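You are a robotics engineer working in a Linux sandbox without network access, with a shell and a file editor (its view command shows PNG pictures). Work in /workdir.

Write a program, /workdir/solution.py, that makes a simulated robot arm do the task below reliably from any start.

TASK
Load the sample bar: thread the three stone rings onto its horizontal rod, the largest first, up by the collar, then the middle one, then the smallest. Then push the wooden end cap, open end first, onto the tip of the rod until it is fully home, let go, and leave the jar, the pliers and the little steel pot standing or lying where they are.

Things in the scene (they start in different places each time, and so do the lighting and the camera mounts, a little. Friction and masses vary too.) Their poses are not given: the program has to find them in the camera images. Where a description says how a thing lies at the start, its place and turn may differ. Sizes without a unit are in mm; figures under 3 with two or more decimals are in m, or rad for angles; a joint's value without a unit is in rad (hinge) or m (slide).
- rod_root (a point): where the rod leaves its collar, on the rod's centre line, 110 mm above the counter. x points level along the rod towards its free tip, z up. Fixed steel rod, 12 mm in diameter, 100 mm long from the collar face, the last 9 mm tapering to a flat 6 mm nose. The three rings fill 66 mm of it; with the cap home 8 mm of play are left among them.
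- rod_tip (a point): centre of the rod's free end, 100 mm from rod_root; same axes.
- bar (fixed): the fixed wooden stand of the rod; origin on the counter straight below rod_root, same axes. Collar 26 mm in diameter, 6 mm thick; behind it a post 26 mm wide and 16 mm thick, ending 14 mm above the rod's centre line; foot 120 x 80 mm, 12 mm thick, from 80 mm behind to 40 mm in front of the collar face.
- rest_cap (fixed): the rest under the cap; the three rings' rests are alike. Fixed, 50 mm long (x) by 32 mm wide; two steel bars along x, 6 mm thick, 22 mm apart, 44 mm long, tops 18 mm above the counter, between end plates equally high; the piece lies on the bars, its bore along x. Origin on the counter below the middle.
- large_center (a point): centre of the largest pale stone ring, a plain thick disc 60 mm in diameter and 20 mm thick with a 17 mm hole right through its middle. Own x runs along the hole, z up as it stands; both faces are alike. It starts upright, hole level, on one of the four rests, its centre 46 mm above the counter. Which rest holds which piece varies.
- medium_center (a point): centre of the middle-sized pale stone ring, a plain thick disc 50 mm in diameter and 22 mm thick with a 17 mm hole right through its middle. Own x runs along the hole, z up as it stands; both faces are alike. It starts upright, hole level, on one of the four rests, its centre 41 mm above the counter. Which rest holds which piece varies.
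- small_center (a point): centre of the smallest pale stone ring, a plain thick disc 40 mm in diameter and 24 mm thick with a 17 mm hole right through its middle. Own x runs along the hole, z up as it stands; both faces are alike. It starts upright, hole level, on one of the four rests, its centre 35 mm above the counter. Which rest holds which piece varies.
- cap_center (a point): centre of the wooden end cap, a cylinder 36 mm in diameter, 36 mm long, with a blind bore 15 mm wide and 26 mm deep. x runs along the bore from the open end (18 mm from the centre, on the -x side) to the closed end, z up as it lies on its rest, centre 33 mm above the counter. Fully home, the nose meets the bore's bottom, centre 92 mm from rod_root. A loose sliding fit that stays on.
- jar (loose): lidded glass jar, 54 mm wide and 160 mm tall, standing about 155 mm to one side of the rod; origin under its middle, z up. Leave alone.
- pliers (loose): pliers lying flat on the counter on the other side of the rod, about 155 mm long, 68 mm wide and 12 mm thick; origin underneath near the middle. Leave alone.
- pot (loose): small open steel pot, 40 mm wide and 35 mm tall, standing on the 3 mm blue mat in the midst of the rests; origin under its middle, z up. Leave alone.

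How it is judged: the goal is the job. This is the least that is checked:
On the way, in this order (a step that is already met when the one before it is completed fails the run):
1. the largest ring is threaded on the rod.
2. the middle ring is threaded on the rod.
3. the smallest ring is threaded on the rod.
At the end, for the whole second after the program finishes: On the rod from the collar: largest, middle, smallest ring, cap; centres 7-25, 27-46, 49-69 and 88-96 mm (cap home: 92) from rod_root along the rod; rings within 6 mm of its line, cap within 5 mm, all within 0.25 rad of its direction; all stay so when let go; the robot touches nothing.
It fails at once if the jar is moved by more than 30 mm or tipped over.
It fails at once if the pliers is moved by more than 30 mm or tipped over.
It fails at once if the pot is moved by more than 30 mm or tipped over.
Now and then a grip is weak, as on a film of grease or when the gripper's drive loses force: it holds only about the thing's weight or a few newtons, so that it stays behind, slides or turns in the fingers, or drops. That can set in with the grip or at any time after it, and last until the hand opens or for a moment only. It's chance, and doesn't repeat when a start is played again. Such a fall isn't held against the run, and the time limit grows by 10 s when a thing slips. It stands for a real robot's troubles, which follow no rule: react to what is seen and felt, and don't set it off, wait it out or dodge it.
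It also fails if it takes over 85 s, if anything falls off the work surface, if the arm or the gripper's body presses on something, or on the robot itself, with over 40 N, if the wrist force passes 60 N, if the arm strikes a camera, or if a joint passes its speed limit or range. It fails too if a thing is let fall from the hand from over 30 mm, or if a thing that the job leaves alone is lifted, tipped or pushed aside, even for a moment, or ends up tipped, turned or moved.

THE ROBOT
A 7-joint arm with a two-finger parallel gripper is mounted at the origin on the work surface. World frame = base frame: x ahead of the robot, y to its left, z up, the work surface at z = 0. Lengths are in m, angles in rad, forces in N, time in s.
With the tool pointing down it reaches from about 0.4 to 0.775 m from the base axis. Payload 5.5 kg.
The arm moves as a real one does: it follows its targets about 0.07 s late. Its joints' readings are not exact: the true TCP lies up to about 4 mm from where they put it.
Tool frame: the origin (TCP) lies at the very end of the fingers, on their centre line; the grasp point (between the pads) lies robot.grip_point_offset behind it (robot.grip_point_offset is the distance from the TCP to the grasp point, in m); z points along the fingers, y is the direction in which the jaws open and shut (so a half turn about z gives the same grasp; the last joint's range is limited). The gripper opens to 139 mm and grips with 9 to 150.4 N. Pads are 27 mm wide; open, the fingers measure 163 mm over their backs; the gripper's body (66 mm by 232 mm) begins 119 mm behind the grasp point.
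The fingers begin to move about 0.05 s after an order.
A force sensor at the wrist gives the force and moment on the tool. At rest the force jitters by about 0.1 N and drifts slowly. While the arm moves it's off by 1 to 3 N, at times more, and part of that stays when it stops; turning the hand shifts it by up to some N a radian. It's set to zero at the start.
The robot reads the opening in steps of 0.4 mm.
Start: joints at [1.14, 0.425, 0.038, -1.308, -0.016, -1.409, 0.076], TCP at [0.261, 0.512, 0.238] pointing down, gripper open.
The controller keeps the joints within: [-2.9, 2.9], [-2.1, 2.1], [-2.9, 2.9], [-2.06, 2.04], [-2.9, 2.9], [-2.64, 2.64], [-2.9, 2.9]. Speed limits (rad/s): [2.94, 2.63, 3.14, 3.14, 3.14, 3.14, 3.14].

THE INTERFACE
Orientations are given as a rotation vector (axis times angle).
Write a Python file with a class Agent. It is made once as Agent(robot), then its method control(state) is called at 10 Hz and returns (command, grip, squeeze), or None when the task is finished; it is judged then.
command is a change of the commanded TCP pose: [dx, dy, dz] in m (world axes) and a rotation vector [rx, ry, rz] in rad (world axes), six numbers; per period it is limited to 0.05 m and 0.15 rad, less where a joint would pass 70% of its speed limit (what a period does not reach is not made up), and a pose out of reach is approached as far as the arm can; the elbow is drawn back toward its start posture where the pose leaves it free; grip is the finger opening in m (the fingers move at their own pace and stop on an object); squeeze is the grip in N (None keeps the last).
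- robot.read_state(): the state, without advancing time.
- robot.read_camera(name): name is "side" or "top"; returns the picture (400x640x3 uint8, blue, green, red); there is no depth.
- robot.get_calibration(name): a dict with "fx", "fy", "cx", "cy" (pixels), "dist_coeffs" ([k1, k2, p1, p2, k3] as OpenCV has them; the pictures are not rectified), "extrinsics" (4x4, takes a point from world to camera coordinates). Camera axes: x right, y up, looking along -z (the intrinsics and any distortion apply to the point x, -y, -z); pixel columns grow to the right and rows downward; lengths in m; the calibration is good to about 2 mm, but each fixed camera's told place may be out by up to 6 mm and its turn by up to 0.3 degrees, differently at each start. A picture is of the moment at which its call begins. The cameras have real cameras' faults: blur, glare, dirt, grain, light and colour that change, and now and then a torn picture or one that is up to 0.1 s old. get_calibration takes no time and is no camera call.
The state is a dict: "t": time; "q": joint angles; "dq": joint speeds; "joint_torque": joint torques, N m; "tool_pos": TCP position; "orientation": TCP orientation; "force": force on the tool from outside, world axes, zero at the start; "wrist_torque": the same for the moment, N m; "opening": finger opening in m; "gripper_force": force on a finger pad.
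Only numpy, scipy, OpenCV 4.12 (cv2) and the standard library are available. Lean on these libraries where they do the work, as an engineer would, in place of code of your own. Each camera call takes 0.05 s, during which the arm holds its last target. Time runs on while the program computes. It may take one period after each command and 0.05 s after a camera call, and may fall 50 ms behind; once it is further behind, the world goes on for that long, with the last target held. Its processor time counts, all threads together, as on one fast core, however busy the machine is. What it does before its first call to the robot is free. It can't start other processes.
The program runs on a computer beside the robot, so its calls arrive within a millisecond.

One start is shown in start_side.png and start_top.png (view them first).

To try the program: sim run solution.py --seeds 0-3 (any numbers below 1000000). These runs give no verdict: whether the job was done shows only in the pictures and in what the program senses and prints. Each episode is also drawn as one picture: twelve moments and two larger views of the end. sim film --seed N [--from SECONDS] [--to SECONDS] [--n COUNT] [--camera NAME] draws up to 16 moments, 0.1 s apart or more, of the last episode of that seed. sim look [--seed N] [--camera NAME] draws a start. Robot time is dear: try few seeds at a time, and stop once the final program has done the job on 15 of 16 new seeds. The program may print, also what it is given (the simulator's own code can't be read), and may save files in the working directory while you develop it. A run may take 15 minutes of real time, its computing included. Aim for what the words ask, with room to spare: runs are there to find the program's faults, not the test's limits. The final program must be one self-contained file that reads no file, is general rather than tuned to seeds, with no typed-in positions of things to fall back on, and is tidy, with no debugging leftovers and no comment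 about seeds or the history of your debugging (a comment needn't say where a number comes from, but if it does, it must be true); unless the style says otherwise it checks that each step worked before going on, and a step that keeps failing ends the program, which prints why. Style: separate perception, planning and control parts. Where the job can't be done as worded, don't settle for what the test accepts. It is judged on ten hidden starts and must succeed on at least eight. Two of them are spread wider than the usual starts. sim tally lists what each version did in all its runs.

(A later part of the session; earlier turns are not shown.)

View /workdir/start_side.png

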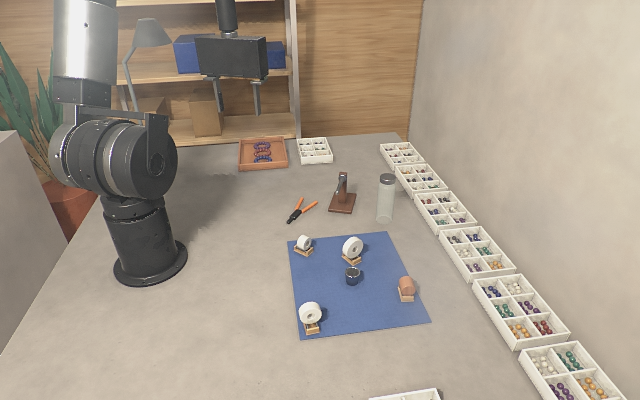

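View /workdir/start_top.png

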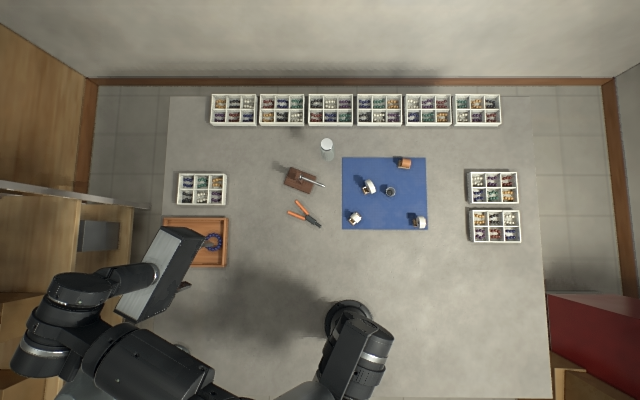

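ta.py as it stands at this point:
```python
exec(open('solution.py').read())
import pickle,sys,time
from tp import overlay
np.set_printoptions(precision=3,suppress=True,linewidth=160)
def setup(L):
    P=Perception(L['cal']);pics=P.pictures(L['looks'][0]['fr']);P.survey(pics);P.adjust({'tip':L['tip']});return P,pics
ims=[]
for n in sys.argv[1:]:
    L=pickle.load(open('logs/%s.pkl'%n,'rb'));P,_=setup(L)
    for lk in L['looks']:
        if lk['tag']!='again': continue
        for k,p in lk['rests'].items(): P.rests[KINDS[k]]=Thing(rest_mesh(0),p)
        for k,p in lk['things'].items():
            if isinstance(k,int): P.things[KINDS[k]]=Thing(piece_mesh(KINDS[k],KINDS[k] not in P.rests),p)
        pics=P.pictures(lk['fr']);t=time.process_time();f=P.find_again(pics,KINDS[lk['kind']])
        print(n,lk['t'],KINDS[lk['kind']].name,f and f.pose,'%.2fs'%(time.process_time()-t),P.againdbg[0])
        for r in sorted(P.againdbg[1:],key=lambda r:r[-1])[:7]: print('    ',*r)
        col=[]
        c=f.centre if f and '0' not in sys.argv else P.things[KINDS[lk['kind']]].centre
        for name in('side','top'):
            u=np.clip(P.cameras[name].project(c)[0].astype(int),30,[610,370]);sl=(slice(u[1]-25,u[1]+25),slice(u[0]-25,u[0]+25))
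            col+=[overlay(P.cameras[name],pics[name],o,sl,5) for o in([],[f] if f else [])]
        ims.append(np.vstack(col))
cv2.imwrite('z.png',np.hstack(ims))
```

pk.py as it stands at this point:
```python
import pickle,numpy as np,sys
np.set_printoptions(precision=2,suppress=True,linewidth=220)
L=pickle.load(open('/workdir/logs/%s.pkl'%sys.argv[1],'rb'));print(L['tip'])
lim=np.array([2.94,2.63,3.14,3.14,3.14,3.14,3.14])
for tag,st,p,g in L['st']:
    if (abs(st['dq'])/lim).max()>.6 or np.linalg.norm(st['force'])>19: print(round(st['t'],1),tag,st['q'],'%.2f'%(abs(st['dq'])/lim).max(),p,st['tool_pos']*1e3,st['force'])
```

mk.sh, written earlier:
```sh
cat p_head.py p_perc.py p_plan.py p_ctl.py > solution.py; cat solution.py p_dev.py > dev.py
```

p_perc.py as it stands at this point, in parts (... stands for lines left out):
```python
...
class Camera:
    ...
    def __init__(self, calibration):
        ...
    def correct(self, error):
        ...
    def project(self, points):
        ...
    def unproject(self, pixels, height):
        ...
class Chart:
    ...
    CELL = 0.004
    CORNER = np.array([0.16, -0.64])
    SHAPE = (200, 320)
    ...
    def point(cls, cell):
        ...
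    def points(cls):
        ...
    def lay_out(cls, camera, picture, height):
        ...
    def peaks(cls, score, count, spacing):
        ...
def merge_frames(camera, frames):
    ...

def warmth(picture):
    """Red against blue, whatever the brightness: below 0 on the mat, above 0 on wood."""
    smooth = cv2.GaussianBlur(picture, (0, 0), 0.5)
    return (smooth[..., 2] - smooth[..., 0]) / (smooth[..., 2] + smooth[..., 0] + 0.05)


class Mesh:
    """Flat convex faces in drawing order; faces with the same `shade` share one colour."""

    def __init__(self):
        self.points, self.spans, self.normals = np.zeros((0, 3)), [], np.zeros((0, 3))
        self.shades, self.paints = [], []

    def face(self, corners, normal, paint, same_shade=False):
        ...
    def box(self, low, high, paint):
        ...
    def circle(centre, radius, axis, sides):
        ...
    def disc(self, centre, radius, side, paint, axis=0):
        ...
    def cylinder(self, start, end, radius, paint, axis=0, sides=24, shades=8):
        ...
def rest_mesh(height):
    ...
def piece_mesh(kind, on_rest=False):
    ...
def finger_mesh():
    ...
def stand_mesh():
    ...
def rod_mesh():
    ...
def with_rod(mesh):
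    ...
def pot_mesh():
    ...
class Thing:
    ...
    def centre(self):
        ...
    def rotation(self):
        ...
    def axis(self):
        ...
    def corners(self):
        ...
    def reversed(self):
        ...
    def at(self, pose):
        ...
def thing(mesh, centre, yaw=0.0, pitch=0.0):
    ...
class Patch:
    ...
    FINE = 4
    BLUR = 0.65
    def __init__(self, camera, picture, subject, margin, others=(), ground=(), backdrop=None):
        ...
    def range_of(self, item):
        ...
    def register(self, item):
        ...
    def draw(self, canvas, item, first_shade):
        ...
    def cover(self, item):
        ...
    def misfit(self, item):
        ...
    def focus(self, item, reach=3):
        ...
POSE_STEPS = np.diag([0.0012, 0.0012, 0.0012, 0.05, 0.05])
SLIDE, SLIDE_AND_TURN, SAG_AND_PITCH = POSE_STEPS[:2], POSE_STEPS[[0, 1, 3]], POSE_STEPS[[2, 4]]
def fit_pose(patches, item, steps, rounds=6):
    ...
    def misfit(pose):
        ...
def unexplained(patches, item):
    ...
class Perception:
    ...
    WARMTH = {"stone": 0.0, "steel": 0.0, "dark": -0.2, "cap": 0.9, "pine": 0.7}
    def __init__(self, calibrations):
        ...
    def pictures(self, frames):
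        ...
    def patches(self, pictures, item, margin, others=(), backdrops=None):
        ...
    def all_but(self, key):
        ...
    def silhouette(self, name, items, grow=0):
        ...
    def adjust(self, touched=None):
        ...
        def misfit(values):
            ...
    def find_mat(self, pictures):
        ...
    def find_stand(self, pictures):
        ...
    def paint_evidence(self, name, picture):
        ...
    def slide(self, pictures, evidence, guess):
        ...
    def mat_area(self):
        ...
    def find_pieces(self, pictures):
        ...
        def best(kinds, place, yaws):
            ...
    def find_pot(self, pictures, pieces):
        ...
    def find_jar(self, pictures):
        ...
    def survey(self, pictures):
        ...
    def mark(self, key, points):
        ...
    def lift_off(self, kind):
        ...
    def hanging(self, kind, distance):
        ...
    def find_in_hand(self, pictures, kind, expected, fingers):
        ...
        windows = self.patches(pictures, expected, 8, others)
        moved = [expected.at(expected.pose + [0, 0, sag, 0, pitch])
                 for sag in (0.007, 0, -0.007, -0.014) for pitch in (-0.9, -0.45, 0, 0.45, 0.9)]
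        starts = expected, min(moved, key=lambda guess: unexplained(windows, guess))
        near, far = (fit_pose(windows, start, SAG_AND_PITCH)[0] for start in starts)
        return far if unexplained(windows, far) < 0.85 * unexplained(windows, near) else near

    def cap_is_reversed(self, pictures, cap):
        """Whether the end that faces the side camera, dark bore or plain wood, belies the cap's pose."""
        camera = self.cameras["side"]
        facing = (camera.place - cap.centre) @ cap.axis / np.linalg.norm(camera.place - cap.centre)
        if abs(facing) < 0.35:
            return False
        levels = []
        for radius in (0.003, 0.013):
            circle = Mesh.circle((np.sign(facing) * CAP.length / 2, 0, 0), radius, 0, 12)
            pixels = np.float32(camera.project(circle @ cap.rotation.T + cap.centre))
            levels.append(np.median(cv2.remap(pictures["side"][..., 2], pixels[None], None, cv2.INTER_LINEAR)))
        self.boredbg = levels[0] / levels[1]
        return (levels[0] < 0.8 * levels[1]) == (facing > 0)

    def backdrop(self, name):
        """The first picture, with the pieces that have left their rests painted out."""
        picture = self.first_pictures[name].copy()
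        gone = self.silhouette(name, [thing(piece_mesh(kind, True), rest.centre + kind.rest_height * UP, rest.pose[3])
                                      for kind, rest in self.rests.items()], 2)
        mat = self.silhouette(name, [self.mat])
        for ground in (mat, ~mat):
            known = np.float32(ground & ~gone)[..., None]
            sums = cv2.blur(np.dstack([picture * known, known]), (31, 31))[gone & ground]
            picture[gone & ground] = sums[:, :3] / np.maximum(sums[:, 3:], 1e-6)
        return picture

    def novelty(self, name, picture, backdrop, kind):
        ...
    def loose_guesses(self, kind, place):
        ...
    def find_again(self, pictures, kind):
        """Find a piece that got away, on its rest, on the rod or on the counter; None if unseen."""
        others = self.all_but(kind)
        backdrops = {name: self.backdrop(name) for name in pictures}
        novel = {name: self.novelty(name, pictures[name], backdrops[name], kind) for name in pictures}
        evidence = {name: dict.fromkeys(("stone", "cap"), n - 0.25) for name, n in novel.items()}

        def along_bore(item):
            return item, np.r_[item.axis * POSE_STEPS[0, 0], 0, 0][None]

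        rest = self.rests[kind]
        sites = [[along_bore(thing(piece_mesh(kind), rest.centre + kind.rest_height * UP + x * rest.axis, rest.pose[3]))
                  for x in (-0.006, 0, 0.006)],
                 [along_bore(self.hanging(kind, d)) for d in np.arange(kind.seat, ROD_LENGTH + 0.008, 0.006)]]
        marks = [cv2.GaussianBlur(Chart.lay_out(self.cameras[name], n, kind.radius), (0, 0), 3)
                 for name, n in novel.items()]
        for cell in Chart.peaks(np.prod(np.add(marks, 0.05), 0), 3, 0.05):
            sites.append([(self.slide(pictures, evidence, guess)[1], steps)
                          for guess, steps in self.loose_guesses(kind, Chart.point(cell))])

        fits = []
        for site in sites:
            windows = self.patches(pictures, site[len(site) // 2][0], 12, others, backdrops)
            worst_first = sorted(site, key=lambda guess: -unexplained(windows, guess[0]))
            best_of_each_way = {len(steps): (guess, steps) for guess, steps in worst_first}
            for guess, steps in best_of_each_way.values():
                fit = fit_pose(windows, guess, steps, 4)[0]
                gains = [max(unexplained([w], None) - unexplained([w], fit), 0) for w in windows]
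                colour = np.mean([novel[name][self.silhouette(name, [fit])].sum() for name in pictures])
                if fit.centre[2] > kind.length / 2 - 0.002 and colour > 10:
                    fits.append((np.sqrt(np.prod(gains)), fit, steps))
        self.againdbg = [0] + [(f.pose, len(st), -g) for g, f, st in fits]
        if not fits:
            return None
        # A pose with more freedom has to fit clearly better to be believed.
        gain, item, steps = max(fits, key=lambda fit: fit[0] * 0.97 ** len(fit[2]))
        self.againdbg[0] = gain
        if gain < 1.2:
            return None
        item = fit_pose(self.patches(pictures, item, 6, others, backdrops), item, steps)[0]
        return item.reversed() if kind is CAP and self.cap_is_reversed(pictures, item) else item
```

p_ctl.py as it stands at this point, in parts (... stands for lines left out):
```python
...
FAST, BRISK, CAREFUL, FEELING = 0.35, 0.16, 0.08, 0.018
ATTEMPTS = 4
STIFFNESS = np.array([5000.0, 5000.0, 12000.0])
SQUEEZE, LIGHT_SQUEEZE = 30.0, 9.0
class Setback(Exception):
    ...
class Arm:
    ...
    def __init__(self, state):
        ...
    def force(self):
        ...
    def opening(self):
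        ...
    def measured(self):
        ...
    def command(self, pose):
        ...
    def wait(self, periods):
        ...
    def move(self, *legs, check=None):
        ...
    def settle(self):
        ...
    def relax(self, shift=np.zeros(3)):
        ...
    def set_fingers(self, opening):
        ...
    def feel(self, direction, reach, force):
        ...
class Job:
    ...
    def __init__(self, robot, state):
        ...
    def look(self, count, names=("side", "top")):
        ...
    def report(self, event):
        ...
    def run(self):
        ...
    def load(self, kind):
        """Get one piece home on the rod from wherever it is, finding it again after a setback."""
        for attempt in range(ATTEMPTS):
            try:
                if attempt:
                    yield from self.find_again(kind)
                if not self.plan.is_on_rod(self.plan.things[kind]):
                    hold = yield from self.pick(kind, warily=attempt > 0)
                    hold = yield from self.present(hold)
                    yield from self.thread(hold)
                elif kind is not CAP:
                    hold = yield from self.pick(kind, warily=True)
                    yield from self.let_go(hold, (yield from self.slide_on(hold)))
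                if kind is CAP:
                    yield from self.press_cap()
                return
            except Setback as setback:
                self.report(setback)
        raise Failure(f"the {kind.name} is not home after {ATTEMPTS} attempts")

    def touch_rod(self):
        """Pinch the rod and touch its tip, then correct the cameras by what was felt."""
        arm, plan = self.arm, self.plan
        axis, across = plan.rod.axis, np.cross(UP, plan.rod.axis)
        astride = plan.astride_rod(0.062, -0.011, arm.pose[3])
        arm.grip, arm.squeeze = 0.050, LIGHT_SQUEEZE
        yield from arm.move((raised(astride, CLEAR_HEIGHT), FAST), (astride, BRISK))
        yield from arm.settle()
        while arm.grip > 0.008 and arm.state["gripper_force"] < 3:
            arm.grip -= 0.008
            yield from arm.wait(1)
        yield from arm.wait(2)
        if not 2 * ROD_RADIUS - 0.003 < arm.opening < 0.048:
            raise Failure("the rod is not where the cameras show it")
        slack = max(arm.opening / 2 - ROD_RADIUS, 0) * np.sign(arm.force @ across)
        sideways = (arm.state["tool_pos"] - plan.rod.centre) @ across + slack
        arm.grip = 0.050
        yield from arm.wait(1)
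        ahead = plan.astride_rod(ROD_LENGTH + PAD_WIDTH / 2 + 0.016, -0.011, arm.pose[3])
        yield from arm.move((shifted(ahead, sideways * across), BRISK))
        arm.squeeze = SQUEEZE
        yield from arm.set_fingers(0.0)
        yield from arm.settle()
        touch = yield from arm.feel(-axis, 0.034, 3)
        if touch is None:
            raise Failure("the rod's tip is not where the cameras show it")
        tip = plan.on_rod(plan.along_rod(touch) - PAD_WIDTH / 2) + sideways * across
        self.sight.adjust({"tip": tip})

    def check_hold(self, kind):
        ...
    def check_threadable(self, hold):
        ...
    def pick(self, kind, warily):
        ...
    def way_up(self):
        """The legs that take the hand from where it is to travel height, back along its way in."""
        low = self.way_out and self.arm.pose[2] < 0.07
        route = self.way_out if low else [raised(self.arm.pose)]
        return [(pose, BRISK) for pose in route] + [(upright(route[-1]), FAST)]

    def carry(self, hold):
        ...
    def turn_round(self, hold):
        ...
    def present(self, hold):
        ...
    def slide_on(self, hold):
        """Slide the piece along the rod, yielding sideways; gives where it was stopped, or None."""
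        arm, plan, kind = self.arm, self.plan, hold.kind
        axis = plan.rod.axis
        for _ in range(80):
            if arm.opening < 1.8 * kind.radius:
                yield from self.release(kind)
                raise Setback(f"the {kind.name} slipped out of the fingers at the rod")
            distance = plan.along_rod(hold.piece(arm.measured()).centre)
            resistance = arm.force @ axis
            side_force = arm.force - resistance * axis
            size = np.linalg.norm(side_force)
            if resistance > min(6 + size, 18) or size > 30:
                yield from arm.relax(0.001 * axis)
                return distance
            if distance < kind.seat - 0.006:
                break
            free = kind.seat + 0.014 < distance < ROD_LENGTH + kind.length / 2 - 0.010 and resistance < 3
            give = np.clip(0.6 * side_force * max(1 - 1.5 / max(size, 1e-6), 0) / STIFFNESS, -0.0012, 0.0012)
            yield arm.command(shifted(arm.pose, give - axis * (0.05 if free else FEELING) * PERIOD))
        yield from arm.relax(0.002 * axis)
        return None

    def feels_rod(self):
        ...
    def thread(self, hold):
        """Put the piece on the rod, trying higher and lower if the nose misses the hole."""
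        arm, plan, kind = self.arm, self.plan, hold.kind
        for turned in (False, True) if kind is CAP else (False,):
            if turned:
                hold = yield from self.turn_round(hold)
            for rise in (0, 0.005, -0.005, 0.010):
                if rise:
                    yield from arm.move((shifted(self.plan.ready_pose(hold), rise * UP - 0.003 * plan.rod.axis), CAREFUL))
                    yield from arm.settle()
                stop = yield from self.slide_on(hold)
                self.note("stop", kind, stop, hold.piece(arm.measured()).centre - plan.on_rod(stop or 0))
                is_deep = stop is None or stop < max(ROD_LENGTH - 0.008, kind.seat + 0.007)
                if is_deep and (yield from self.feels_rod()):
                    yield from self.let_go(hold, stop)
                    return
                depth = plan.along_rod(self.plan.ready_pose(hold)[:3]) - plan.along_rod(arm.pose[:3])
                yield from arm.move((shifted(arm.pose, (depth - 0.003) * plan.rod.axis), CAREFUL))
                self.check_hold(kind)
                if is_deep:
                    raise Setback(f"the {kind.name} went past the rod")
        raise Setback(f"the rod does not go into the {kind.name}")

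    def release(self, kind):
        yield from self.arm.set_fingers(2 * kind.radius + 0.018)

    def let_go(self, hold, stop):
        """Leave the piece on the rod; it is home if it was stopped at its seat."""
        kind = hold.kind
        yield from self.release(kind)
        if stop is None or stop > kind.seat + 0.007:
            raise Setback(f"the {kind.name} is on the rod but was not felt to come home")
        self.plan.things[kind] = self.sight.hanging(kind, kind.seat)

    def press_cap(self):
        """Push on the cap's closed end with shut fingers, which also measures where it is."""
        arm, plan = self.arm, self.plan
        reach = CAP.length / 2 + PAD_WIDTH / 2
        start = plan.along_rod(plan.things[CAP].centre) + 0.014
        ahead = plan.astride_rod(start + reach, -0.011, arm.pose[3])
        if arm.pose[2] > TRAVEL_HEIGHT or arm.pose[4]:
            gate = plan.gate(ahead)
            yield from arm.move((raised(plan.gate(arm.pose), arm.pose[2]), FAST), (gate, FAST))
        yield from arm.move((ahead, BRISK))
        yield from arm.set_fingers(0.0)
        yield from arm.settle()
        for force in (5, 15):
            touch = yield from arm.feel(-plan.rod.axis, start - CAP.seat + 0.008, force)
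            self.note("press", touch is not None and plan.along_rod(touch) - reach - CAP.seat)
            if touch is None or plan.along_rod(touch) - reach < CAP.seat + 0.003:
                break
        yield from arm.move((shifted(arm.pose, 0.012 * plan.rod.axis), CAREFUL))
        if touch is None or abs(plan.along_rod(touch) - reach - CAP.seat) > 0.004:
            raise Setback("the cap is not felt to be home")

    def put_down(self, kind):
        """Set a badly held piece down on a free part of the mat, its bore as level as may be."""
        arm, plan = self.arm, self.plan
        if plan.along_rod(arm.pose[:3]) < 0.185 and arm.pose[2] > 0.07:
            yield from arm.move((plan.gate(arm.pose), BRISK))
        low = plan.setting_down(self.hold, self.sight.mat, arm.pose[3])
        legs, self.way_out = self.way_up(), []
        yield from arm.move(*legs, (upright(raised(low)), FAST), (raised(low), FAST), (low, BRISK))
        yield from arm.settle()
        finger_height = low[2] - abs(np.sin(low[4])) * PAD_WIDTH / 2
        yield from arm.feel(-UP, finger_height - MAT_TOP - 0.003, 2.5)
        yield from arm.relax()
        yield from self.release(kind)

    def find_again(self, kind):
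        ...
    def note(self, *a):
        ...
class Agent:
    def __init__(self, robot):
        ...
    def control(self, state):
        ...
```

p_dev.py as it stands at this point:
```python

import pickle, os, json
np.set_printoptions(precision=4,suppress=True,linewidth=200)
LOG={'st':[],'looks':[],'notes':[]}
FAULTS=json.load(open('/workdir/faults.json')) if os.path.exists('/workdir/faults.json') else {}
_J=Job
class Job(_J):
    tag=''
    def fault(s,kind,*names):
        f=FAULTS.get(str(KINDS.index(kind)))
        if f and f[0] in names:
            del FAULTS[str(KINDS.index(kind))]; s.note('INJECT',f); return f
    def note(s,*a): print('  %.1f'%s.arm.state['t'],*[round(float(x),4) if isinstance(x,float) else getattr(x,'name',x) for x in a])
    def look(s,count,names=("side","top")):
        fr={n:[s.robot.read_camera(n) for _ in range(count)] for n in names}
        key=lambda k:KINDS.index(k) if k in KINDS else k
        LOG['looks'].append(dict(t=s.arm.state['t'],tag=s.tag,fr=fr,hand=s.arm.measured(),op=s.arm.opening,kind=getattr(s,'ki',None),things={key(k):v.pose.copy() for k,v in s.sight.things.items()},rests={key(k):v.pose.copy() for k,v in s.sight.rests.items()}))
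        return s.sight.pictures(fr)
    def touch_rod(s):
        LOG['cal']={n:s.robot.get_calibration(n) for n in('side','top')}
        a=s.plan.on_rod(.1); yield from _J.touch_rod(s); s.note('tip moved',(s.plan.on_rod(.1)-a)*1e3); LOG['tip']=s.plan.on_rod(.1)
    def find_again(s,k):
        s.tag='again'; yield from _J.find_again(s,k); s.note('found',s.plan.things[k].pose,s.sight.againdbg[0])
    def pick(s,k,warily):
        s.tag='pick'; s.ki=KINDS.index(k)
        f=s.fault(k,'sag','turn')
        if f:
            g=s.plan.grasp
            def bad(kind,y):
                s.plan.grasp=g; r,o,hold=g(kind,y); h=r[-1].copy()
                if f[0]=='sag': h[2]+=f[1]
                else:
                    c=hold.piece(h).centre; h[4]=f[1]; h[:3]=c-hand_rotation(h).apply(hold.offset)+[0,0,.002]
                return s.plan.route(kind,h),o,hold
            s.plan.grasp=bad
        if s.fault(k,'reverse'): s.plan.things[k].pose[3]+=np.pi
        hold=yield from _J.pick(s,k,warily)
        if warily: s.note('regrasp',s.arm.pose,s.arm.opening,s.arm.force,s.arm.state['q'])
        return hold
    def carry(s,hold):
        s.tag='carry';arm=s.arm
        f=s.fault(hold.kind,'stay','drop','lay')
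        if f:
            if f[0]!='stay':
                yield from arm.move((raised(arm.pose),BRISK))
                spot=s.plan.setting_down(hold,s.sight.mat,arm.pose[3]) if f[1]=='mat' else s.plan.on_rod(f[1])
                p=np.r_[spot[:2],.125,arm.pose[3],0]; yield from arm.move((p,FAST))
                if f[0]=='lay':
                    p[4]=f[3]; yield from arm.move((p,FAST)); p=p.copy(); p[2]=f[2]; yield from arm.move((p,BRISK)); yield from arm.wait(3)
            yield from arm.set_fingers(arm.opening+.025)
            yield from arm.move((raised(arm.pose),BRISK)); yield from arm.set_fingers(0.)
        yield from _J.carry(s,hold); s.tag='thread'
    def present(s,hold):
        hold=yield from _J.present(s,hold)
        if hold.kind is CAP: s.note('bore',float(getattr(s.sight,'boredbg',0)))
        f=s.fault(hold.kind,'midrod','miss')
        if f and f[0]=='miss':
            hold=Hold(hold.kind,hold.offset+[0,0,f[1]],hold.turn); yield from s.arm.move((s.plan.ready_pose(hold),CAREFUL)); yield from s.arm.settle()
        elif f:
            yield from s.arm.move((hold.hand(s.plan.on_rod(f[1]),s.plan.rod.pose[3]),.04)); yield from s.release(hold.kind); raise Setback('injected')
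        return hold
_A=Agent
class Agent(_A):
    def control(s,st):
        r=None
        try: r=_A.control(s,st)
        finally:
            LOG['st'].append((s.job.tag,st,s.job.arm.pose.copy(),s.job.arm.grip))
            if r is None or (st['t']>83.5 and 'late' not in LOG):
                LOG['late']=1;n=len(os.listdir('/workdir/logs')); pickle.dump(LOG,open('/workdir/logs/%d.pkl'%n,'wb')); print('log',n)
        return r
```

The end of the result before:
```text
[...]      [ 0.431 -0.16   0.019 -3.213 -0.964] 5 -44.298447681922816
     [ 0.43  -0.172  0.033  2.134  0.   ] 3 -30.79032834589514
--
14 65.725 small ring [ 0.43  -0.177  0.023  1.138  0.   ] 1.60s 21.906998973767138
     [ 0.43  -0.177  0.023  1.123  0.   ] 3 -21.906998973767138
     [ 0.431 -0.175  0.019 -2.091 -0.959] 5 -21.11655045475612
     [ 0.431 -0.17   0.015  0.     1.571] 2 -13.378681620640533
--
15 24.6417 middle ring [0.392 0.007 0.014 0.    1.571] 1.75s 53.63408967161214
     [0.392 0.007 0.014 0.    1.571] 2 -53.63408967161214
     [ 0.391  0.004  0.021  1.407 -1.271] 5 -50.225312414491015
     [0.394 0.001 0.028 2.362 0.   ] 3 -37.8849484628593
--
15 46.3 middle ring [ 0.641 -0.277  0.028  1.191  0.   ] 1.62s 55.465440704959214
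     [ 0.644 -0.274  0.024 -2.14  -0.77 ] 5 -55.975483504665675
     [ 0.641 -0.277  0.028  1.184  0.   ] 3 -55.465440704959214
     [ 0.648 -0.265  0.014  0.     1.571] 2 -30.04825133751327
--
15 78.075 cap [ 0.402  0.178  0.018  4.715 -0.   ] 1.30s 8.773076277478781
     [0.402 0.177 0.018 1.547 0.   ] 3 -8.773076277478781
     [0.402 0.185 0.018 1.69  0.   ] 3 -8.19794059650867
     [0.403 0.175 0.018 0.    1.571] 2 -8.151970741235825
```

```bash
cd /workdir; cat > tc.py <<'E'
import sys; sys.argv=['x','15']
exec(open('ta.py').read())
ims=[]
oth=P.all_but(CAP);bd={n:P.backdrop(n) for n in pics}
for pose in ([.403,.184,.018,0,1.571],[.402,.177,.018,1.55,0]):
    it=Thing(piece_mesh(CAP),np.array(pose));W=P.patches(pics,Thing(piece_mesh(CAP),np.array([.403,.18,.018,0,1.571])),10,oth,bd);row=[]
    for w in W:
        print(unexplained([w],None),unexplained([w],it));r=w.misfit(it).reshape(*w.shape,3)
        row+=[cv2.resize(np.uint8(np.clip(x,0,255)),(400,400),interpolation=cv2.INTER_NEAREST) for x in(w.seen*150,128+r*500)]
    ims.append(np.hstack(row))
cv2.imwrite('z.png',np.vstack(ims))
E
python3 tc.py | tail -4
```

View /workdir/z.png

```text
14.219120025634766 5.59627103805542
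17.74338150024414 10.431008338928223
14.219120025634766 4.273645401000977
17.74338150024414 10.238638877868652
```

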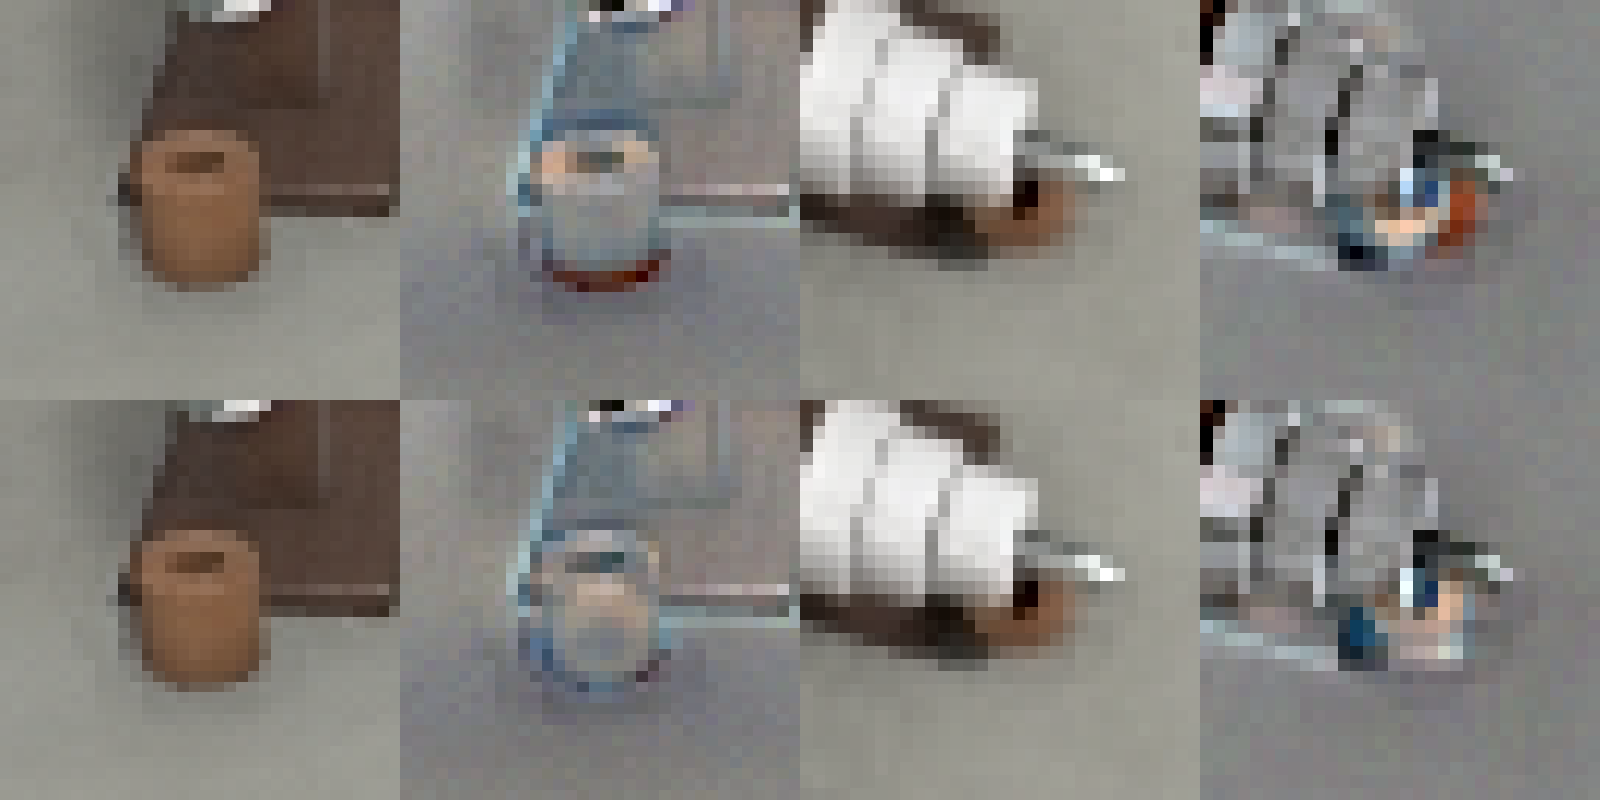

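```bash
cd /workdir; python3 - <<'E'
s=open('p_perc.py').read()
a=s.index('    def cap_is_reversed');b=s.index('    def backdrop')
s=s[:a]+'''    def shows_bore(self, pictures, cap):
        """Whether the cap's end that faces the side camera has the dark bore; None if seen edge on."""
        camera = self.cameras["side"]
        facing = (camera.place - cap.centre) @ cap.axis / np.linalg.norm(camera.place - cap.centre)
        if abs(facing) < 0.35:
            return None
        levels = []
        for radius in (0.003, 0.013):
            circle = Mesh.circle((np.sign(facing) * CAP.length / 2, 0, 0), radius, 0, 12)
            pixels = np.float32(camera.project(circle @ cap.rotation.T + cap.centre))
            levels.append(np.median(cv2.remap(pictures["side"][..., 2], pixels[None], None, cv2.INTER_LINEAR)))
        self.boredbg = levels[0] / levels[1]
        return levels[0] < 0.82 * levels[1]

    def cap_is_reversed(self, pictures, cap):
        """Whether the bore is seen at the end that the cap's pose takes for closed, or the other way."""
        closed_end_faces_camera = (self.cameras["side"].place - cap.centre) @ cap.axis > 0
        return self.shows_bore(pictures, cap) == closed_end_faces_camera

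'''+s[b:]
s=s.replace('''                    fits.append((np.sqrt(np.prod(gains)), fit, steps))
''','''                    # The cap's outline is much the same however it lies, so a bore in its place counts.
                    bonus = 1.2 if kind is CAP and self.shows_bore(pictures, fit) else 1
                    fits.append((bonus * np.sqrt(np.prod(gains)), fit, steps))
''')
open('p_perc.py','w').write(s)
E
sh mk.sh; OMP_NUM_THREADS=1 python3 ta.py 15 | tail -8; echo '{"3":["drop",0.2]}' > faults.json; sim run dev.py --seeds 12-12;  echo '{"0":["drop",0.135],"3":["midrod",0.098]}' > faults.json; sim run dev.py --seeds 13-14
```

```text
15 78.075 cap [0.403 0.175 0.018 0.    1.571] 1.58s 9.78236488948299
     [0.403 0.175 0.018 0.    1.571] 2 -9.78236488948299
     [0.402 0.177 0.018 1.547 0.   ] 3 -8.773076277478781
     [0.402 0.185 0.018 1.69  0.   ] 3 -8.19794059650867
     [0.403 0.186 0.018 0.    1.571] 2 -8.099825532275226
     [ 0.326  0.573  0.017 -1.485 -0.835] 5 -0.0
     [0.328 0.569 0.018 0.004 0.   ] 3 -0.0
     [0.32  0.585 0.018 0.    1.571] 2 -0.0
seed 12: ran (102.14 s, 3.14 s of it while the program computed)
  peaks (forces smoothed over 0.04 s; joint_speed as a share of its limit): {'wrist_N': 35.1, 'joint_speed': 0.38}
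  printed:
      7.0 tip moved [-0.0865 -2.9993  0.    ]
      12.0 inhand large ring 0.861 5.429
      15.5 stop large ring 0.0122 [-0.0008 -0.0004 -0.0007]
      21.1 inhand middle ring 1.6287 2.0151
      24.2 stop middle ring 0.0327 [-0.0006 -0.0003 -0.0005]
      30.3 inhand small ring 2.672 -2.5483
      33.1 stop small ring 0.0559 [-0.0009 -0.0003 -0.0008]
      36.8 INJECT ['drop', 0.2]
    39.7 s: the cap slipped in the fingers.
      42.6 found [ 0.3946  0.1175  0.018   4.6348 -0.    ] 16.5801
      48.6 regrasp [0.3943 0.114  0.007  1.4932 0.    ] 0.0362 [ 0.0482 -0.0627 -0.3263] [ 0.5632  0.4549 -0.2447 -2.023   0.1692 -0.6834 -1.2825]
      50.5 inhand cap -0.2787 4.7923
      50.5 bore 1.0416
      51.4 stop cap 0.1178 [-0.0003 -0.0005 -0.0004]
      52.8 stop cap 0.1177 [-0.0004 -0.0009  0.0047]
      54.2 stop cap 0.1176 [-0.0004 -0.0006 -0.0058]
      55.9 stop cap 0.1176 [-0.0006 -0.0009  0.0095]
      61.1 stop cap 0.1201 [-0.0003 -0.0011 -0.0002]
      63.0 stop cap 0.1199 [-0.0004 -0.0009  0.0044]
      64.2 stop cap 0.1201 [-0.0002 -0.0008 -0.0059]
      66.0 stop cap 0.1199 [-0.0003 -0.0007  0.0099]
    66.3 s: the rod does not go into the cap.
      77.0 found [ 0.6382 -0.2097  0.021   3.1416 -1.5708] 42.7476
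    log 16
      83.7 regrasp [ 0.6359 -0.2182  0.0173  1.309   0.8639] 0.0362 [-0.0669 -0.0832 -0.5197] [ 0.2611  1.1595 -0.172  -1.133  -0.6315 -1.3282 -0.8401]
    83.7 s: the cap cannot be threaded as it is held.
      94.2 found [ 0.6415 -0.2082  0.021   3.1416 -1.5708] 41.623
      100.8 regrasp [ 0.6393 -0.2166  0.0173  1.309   0.8639] 0.0343 [-0.2597  0.1541  0.0372] [ 0.2633  1.1686 -0.1769 -1.1146 -0.6247 -1.3355 -0.848 ]
    100.8 s: the cap cannot be threaded as it is held.
    Stopped: the cap is not home after 4 attempts.
    log 17
seed 12 drawn, picture: /workdir/pics/film_58_12.png
1 run
seed 13: stopped at 82.18 s: the force at the wrist passed 60 N (82.18 s, 3.72 s of it while the program computed)
  peaks (forces smoothed over 0.04 s; joint_speed as a share of its limit): {'wrist_N': 60.37, 'joint_speed': 0.44}
  printed:
      7.3 tip moved [-4.1085  0.4378  0.    ]
      10.9 INJECT ['drop', 0.135]
    14.2 s: the large ring slipped in the fingers.
      17.1 found [0.5518 0.282  0.01   0.     1.5708] 38.4882
      24.6 regrasp [ 0.5495  0.2905  0.0143  1.8326 -0.8639] 0.0603 [-0.1564 -0.0093 -1.233 ] [-0.2284  0.9065  0.3331 -1.4347  0.6275 -1.1634 -2.1732]
      35.8 stop large ring None [ 0.0001 -0.0046 -0.0005]
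    36.5 s: the large ring is on the rod but was not felt to come home.
      42.4 found [ 0.5342  0.3269  0.1075 -1.7817  0.    ] 11.7528
      48.3 regrasp [0.5335 0.3235 0.0935 1.3599 0.    ] 0.0583 [ 0.0015  0.1155 -1.7256] [ 0.5691  0.6165  0.0571 -1.3897 -0.0363 -1.1367 -0.7289]
      55.2 inhand middle ring 2.0999 -0.1541
      58.3 stop middle ring 0.0337 [-0.0006 -0.0005 -0.0009]
      65.0 inhand small ring 2.8146 0.7087
      67.8 stop small ring 0.0561 [-0.001  -0.0002 -0.0012]
      73.3 inhand cap 1.3257 -1.1841
      73.3 bore 0.9956
      73.3 INJECT ['midrod', 0.098]
    74.6 s: injected.
      77.6 found [ 0.5323  0.2604  0.018   4.5475 -0.    ] 5.0234
    81.4 s: the hand ran into something.
    81.8 s: the hand ran into something.
seed 14: ran (69.73 s, 3.23 s of it while the program computed)
  peaks (forces smoothed over 0.04 s; joint_speed as a share of its limit): {'wrist_N': 8.65, 'joint_speed': 0.47}
  printed:
      7.1 tip moved [-0.0209 -1.3994  0.    ]
      10.6 INJECT ['drop', 0.135]
    14.3 s: the large ring slipped in the fingers.
      17.1 found [ 0.4995  0.3218  0.0175 -1.0424 -1.2866] 49.6318
      24.4 regrasp [0.5039 0.3144 0.0261 2.0992 0.7076] 0.0579 [ 0.3409 -1.0252 -2.1106] [ 1.1184  0.9508 -0.1271 -1.3902 -0.5388 -1.231  -0.7785]
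      31.6 stop large ring 0.0121 [ 0.0004 -0.0001 -0.0001]
      39.0 inhand middle ring 5.1379 8.9096
      42.1 stop middle ring 0.0327 [ 0.     -0.0004 -0.0001]
      48.2 inhand small ring 3.4528 12.8252
      50.9 stop small ring 0.0529 [-0.0001 -0.0004 -0.0001]
      58.1 inhand cap 3.3778 6.6725
      58.1 bore 1.0449
      58.1 INJECT ['midrod', 0.098]
    59.4 s: injected.
      62.4 found [ 0.4965  0.282   0.1085 -1.2509  0.    ] 7.4714
      67.4 press 0.0018
    Done: the three rings and the cap were each felt home on the rod.
    log 18
seed 13 drawn, picture: /workdir/pics/film_60_13.png
seed 14 drawn, picture: /workdir/pics/film_60_14.png
2 run
```

```bash
cd /workdir; OMP_NUM_THREADS=1 python3 ta.py 17 18| grep -A3 -E "^1"; ls logs; python3 pk.py 17; sim film --seed 13 --from 76 --to 82.2 --n 8
```

View /workdir/z.png

View /workdir/pics/film_60_13.png

```text
17 42.6417 cap [ 0.395  0.118  0.018  4.634 -0.   ] 1.51s 16.557420571349635
     [0.395 0.117 0.018 1.488 0.   ] 3 -16.557420571349635
     [0.394 0.117 0.018 0.    1.571] 2 -16.059731242445263
     [0.394 0.14  0.018 1.601 0.   ] 3 -12.932269723052782
--
17 76.95 cap [ 0.638 -0.21   0.021  3.142 -1.571] 1.43s 42.70515359859391
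     [ 0.64  -0.206  0.017 -1.896 -1.309] 5 -44.153119884678084
     [ 0.638 -0.21   0.021  0.     1.571] 2 -42.70515359859391
     [ 0.638 -0.21   0.021  1.348  0.   ] 3 -40.69934520679182
--
17 94.225 cap [ 0.642 -0.208  0.021  3.142 -1.571] 1.46s 41.66250078309101
     [ 0.644 -0.205  0.016 -2.083 -1.29 ] 5 -43.12715228349203
     [ 0.642 -0.208  0.021  1.276  0.   ] 3 -42.89469874366418
     [ 0.642 -0.208  0.021  0.     1.571] 2 -41.66250078309101
--
18 17.1333 large ring [ 0.499  0.322  0.018 -1.075 -1.29 ] 2.00s 49.62397621488077
     [ 0.5    0.322  0.017 -1.096 -1.307] 5 -49.62397621488077
     [0.5   0.318 0.022 0.    1.571] 2 -44.89150914741179
     [0.5   0.318 0.022 0.    1.571] 2 -44.7928872759319
--
18 62.3583 cap [ 0.497  0.282  0.108 -1.251  0.   ] 1.60s 7.461808210779431
     [ 0.496  0.282  0.108 -1.251  0.   ] 1 -7.461808210779431
     [0.521 0.458 0.018 1.819 0.   ] 3 -0.0
     [0.525 0.46  0.018 0.    1.571] 2 -0.0
0.pkl
1.pkl
10.pkl
11.pkl
12.pkl
13.pkl
14.pkl
15.pkl
16.pkl
17.pkl
18.pkl
2.pkl
3.pkl
4.pkl
5.pkl
6.pkl
7.pkl
8.pkl
9.pkl
[0.4  0.14 0.11]
71.0 again [-0.24  0.82 -0.03 -1.26  0.02 -1.06  1.62] 0.01 [ 0.64 -0.21  0.01 -1.89  0.  ] [ 641.16 -205.86    9.07] [-2.96  4.31 26.19]
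71.2 again [-0.24  0.82 -0.02 -1.26  0.02 -1.06  1.62] 0.01 [ 0.64 -0.21  0.01 -1.89  0.  ] [ 641.24 -205.93    8.93] [-8.61  7.01 34.81]
71.2 again [-0.25  0.82 -0.02 -1.26  0.02 -1.06  1.62] 0.01 [ 0.64 -0.21  0.01 -1.89  0.  ] [ 641.28 -205.94    9.06] [-5.42  4.67 23.26]
picture: /workdir/pics/part_1_13.png
```

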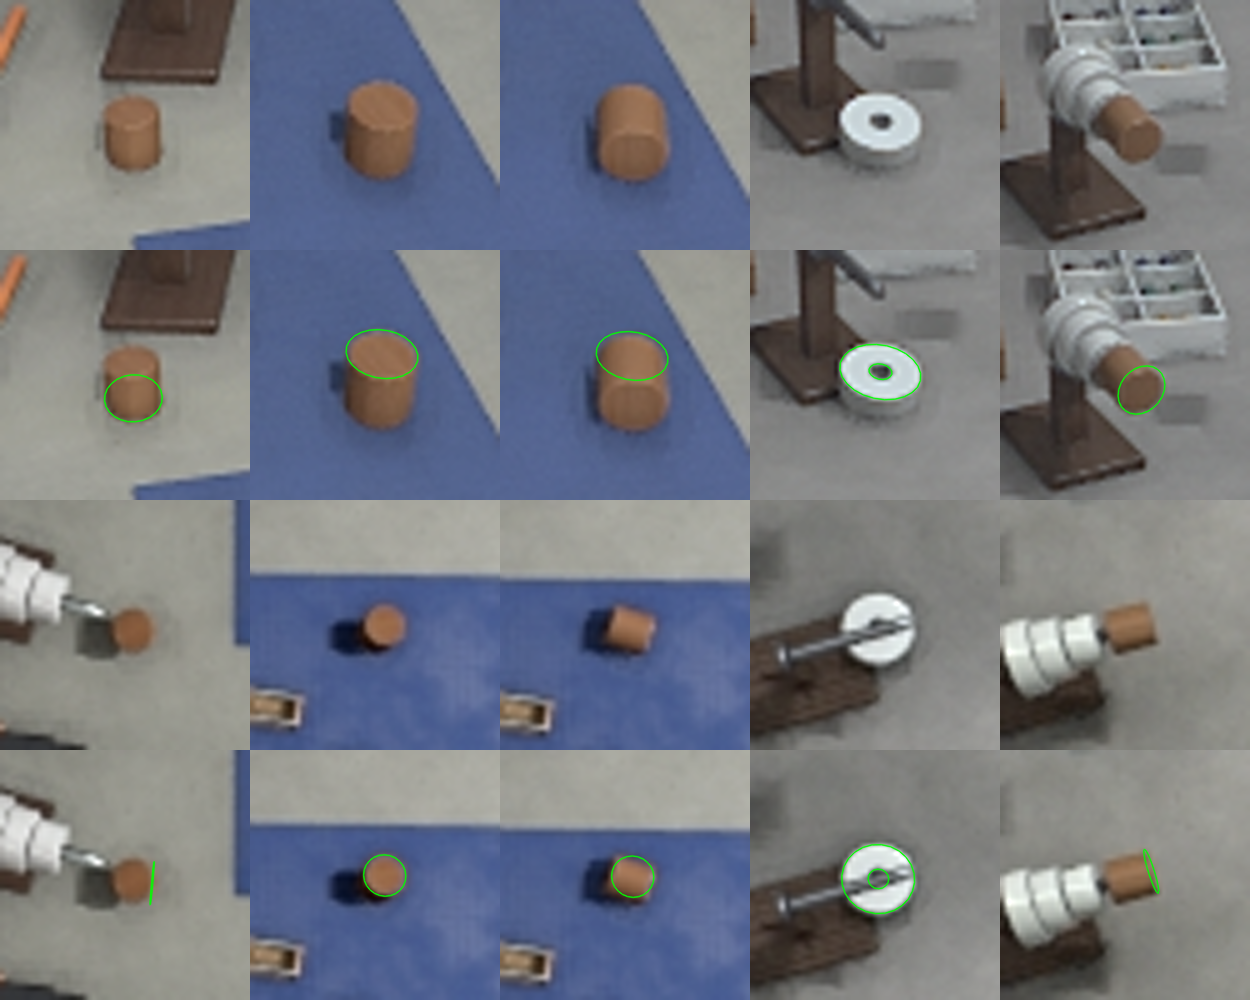

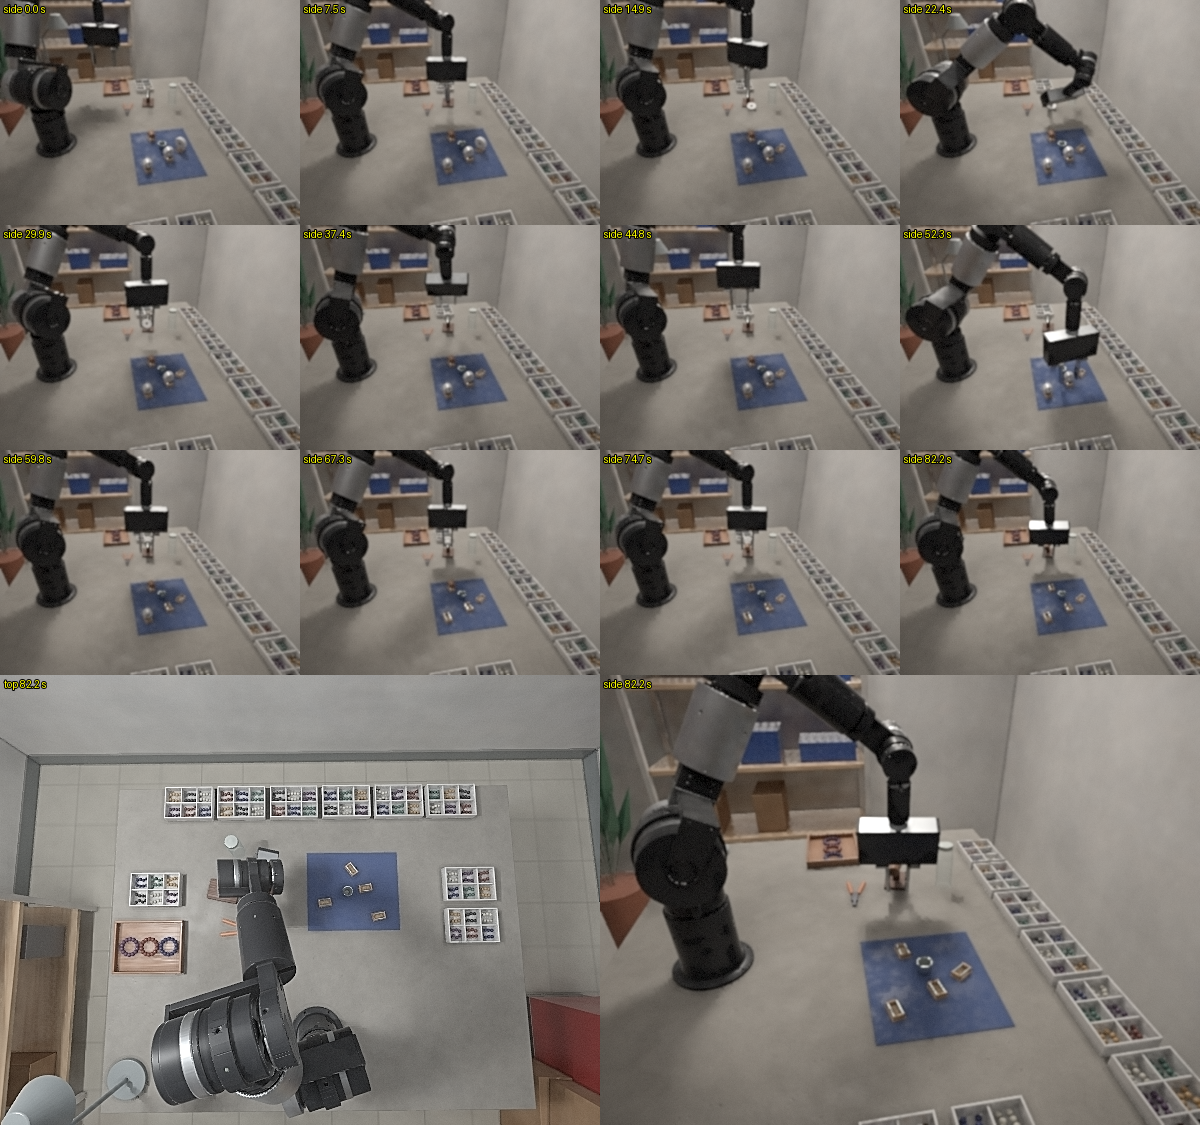

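```bash
cd /workdir; python3 - <<'E'
s=open('p_perc.py').read()
s=s.replace('''        evidence = {name: dict.fromkeys(("stone", "cap"), n - 0.25) for name, n in novel.items()}
''','''        evidence = {name: dict.fromkeys(("stone", "cap"), n - 0.25) for name, n in novel.items()}
        views = pictures
        if kind is CAP:
            views, backdrops = ({name: without_shadows(p) for name, p in group.items()} for group in (pictures, backdrops))
''')
s=s.replace("windows = self.patches(pictures, site[len(site) // 2][0], 12,","windows = self.patches(views, site[len(site) // 2][0], 12,").replace("fit_pose(self.patches(pictures, item, 6, others, backdrops)","fit_pose(self.patches(views, item, 6, others, backdrops)")
s=s.replace('''class Mesh:''','''def without_shadows(picture):
    """The picture's hues, with little left of its brightness."""
    return picture / (picture.mean(2, keepdims=True) + 0.02) ** 0.8


class Mesh:''')
s=s.replace('''                    bonus = 1.2 if kind is CAP and self.shows_bore(pictures, fit) else 1
''','''                    bonus = 1.2 if kind is CAP and self.shows_bore(pictures, fit) else 1
                    bonus *= 2 if site is on_rod and was_on_rod else 1
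''')
s=s.replace('''        sites = [[along_bore(thing(piece_mesh(kind), rest.centre + kind.rest_height * UP + x * rest.axis, rest.pose[3]))
                  for x in (-0.006, 0, 0.006)],
                 [along_bore(self.hanging(kind, d)) for d in np.arange(kind.seat, ROD_LENGTH + 0.008, 0.006)]]
''','''        on_rest = [along_bore(thing(piece_mesh(kind), rest.centre + kind.rest_height * UP + x * rest.axis, rest.pose[3]))
                   for x in (-0.006, 0, 0.006)]
        on_rod = [along_bore(self.hanging(kind, d)) for d in np.arange(kind.seat, ROD_LENGTH + 0.008, 0.006)]
        sites, was_on_rod = [on_rest, on_rod], self.things[kind].centre[2] > ROD_HEIGHT - 0.01
''')
open('p_perc.py','w').write(s)
s=open('p_ctl.py').read()
s=s.replace('''        low = self.way_out and self.arm.pose[2] < 0.07
        route = self.way_out if low else [raised(self.arm.pose)]
''','''        pose, route = self.arm.pose, self.way_out
        if not route or pose[2] > 0.07:
            route = [raised(pose)]
        elif np.linalg.norm(pose[:2] - route[0][:2]) > 0.005:
            route = route[1:]
''').replace("[(pose, BRISK) for pose in route] + [(upright","[(step, BRISK) for step in route] + [(upright")
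s=s.replace("if distance < kind.seat - 0.006:","if distance < kind.seat - 0.009:")
s=s.replace('''                yield from self.release(kind)
                raise Setback(f"the {kind.name} slipped out of the fingers at the rod")
            distance = plan.along_rod(hold.piece(arm.measured()).centre)
''','''                yield from self.release(kind)
                raise Setback(f"the {kind.name} slipped out of the fingers at the rod")
            distance = plan.along_rod(hold.piece(arm.measured()).centre)
''')
s=s.replace('''"""Slide the piece along the rod, yielding sideways; gives where it was stopped, or None."""''','''"""Slide the piece along the rod, yielding sideways, until it is stopped or past its seat.

        Gives the distance from the collar at which the hand then has it.
        """''')
s=s.replace('''            if resistance > min(6 + size, 18) or size > 30:
                yield from arm.relax(0.001 * axis)
                return distance
            if distance < kind.seat - 0.009:
                break
''','''            if resistance > min(6 + size, 18) or size > 30 or distance < kind.seat - 0.009:
                break
''').replace('''        yield from arm.relax(0.002 * axis)
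        return None
''','''        yield from arm.relax(0.001 * axis)
        return distance
''')
s=s.replace("is_deep = stop is None or stop <","is_deep = stop <").replace("plan.on_rod(stop or 0)","plan.on_rod(stop)")
a=s.index('    def let_go');b=s.index('    def press_cap')
s=s[:a]+'''    def let_go(self, kind, stop):
        """Leave the piece on the rod, `stop` from the collar, and check that this is far enough."""
        yield from self.release(kind)
        self.plan.things[kind] = self.sight.hanging(kind, max(stop, kind.seat))
        if stop > kind.seat + 0.007:
            raise Setback(f"the {kind.name} stuck on the rod")

'''+s[b:]
s=s.replace("self.let_go(hold,","self.let_go(kind,")
s=s.replace('''        finger_height = low[2]''','''        arm.squeeze = LIGHT_SQUEEZE
        finger_height = low[2]''').replace('''        yield from arm.settle()
        yield from arm.set_fingers(0.0)
        self.hold = hold''','''        yield from arm.settle()
        arm.squeeze = SQUEEZE
        yield from arm.set_fingers(0.0)
        self.hold = hold''')
s=s.replace('''        yield from arm.move((ahead, BRISK))
        yield from arm.set_fingers(0.0)
''','''        yield from arm.move((ahead, BRISK))
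        arm.squeeze = SQUEEZE
        yield from arm.set_fingers(0.0)
''')
open('p_ctl.py','w').write(s)
s=open('p_dev.py').read()
s=s.replace("yield from s.release(hold.kind); raise Setback('injected')","yield from s.release(hold.kind); raise Setback('injected')")
s=s.replace("s.note('found',","pickle.dump(LOG,open('/workdir/logs_tmp_%d.pkl'%int(LOG['tip'][0]*1e4),'wb')); s.note('found',")
open('p_dev.py','w').write(s)
E
sh mk.sh; OMP_NUM_THREADS=1 python3 ta.py 15 17 18| grep -A3 -E "^1.*cap"
```

```text
15 78.075 cap [0.403 0.178 0.018 0.    1.571] 1.40s 7.8828177394145085
     [0.403 0.178 0.018 0.    1.571] 2 -7.8828177394145085
     [0.403 0.178 0.018 1.519 0.   ] 3 -6.705523776999804
     [0.403 0.183 0.018 0.    1.571] 2 -6.520780256066178
--
17 42.6417 cap [ 0.395  0.116  0.018  3.142 -1.571] 1.54s 11.645650942455152
     [0.394 0.116 0.018 0.    1.571] 2 -11.645650942455152
     [0.395 0.116 0.018 1.494 0.   ] 3 -11.59486139218476
     [0.396 0.137 0.018 0.    1.571] 2 -6.071117633537983
--
17 76.95 cap [ 0.638 -0.21   0.021  3.142 -1.571] 1.45s 60.84044847615755
     [ 0.638 -0.21   0.021  0.     1.571] 2 -60.84044847615755
     [ 0.64  -0.207  0.018 -2.114 -1.313] 5 -60.52213983412874
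     [ 0.639 -0.21   0.021  1.25   0.   ] 3 -59.13724303913438
--
17 94.225 cap [ 0.642 -0.208  0.021  3.142 -1.571] 1.52s 59.07431164946538
     [ 0.642 -0.208  0.021  1.265  0.   ] 3 -60.57275190553745
     [ 0.643 -0.208  0.019 -2.332 -1.223] 5 -60.049600406259295
     [ 0.642 -0.208  0.021  0.     1.571] 2 -59.07431164946538
--
18 62.3583 cap [ 0.497  0.281  0.108 -1.251  0.   ] 1.69s 4.783145744622382
     [ 0.497  0.281  0.108 -1.251  0.   ] 1 -4.783145744622382
     [0.522 0.459 0.018 1.776 0.   ] 3 -0.0
     [0.525 0.461 0.018 0.    1.571] 2 -0.0
```

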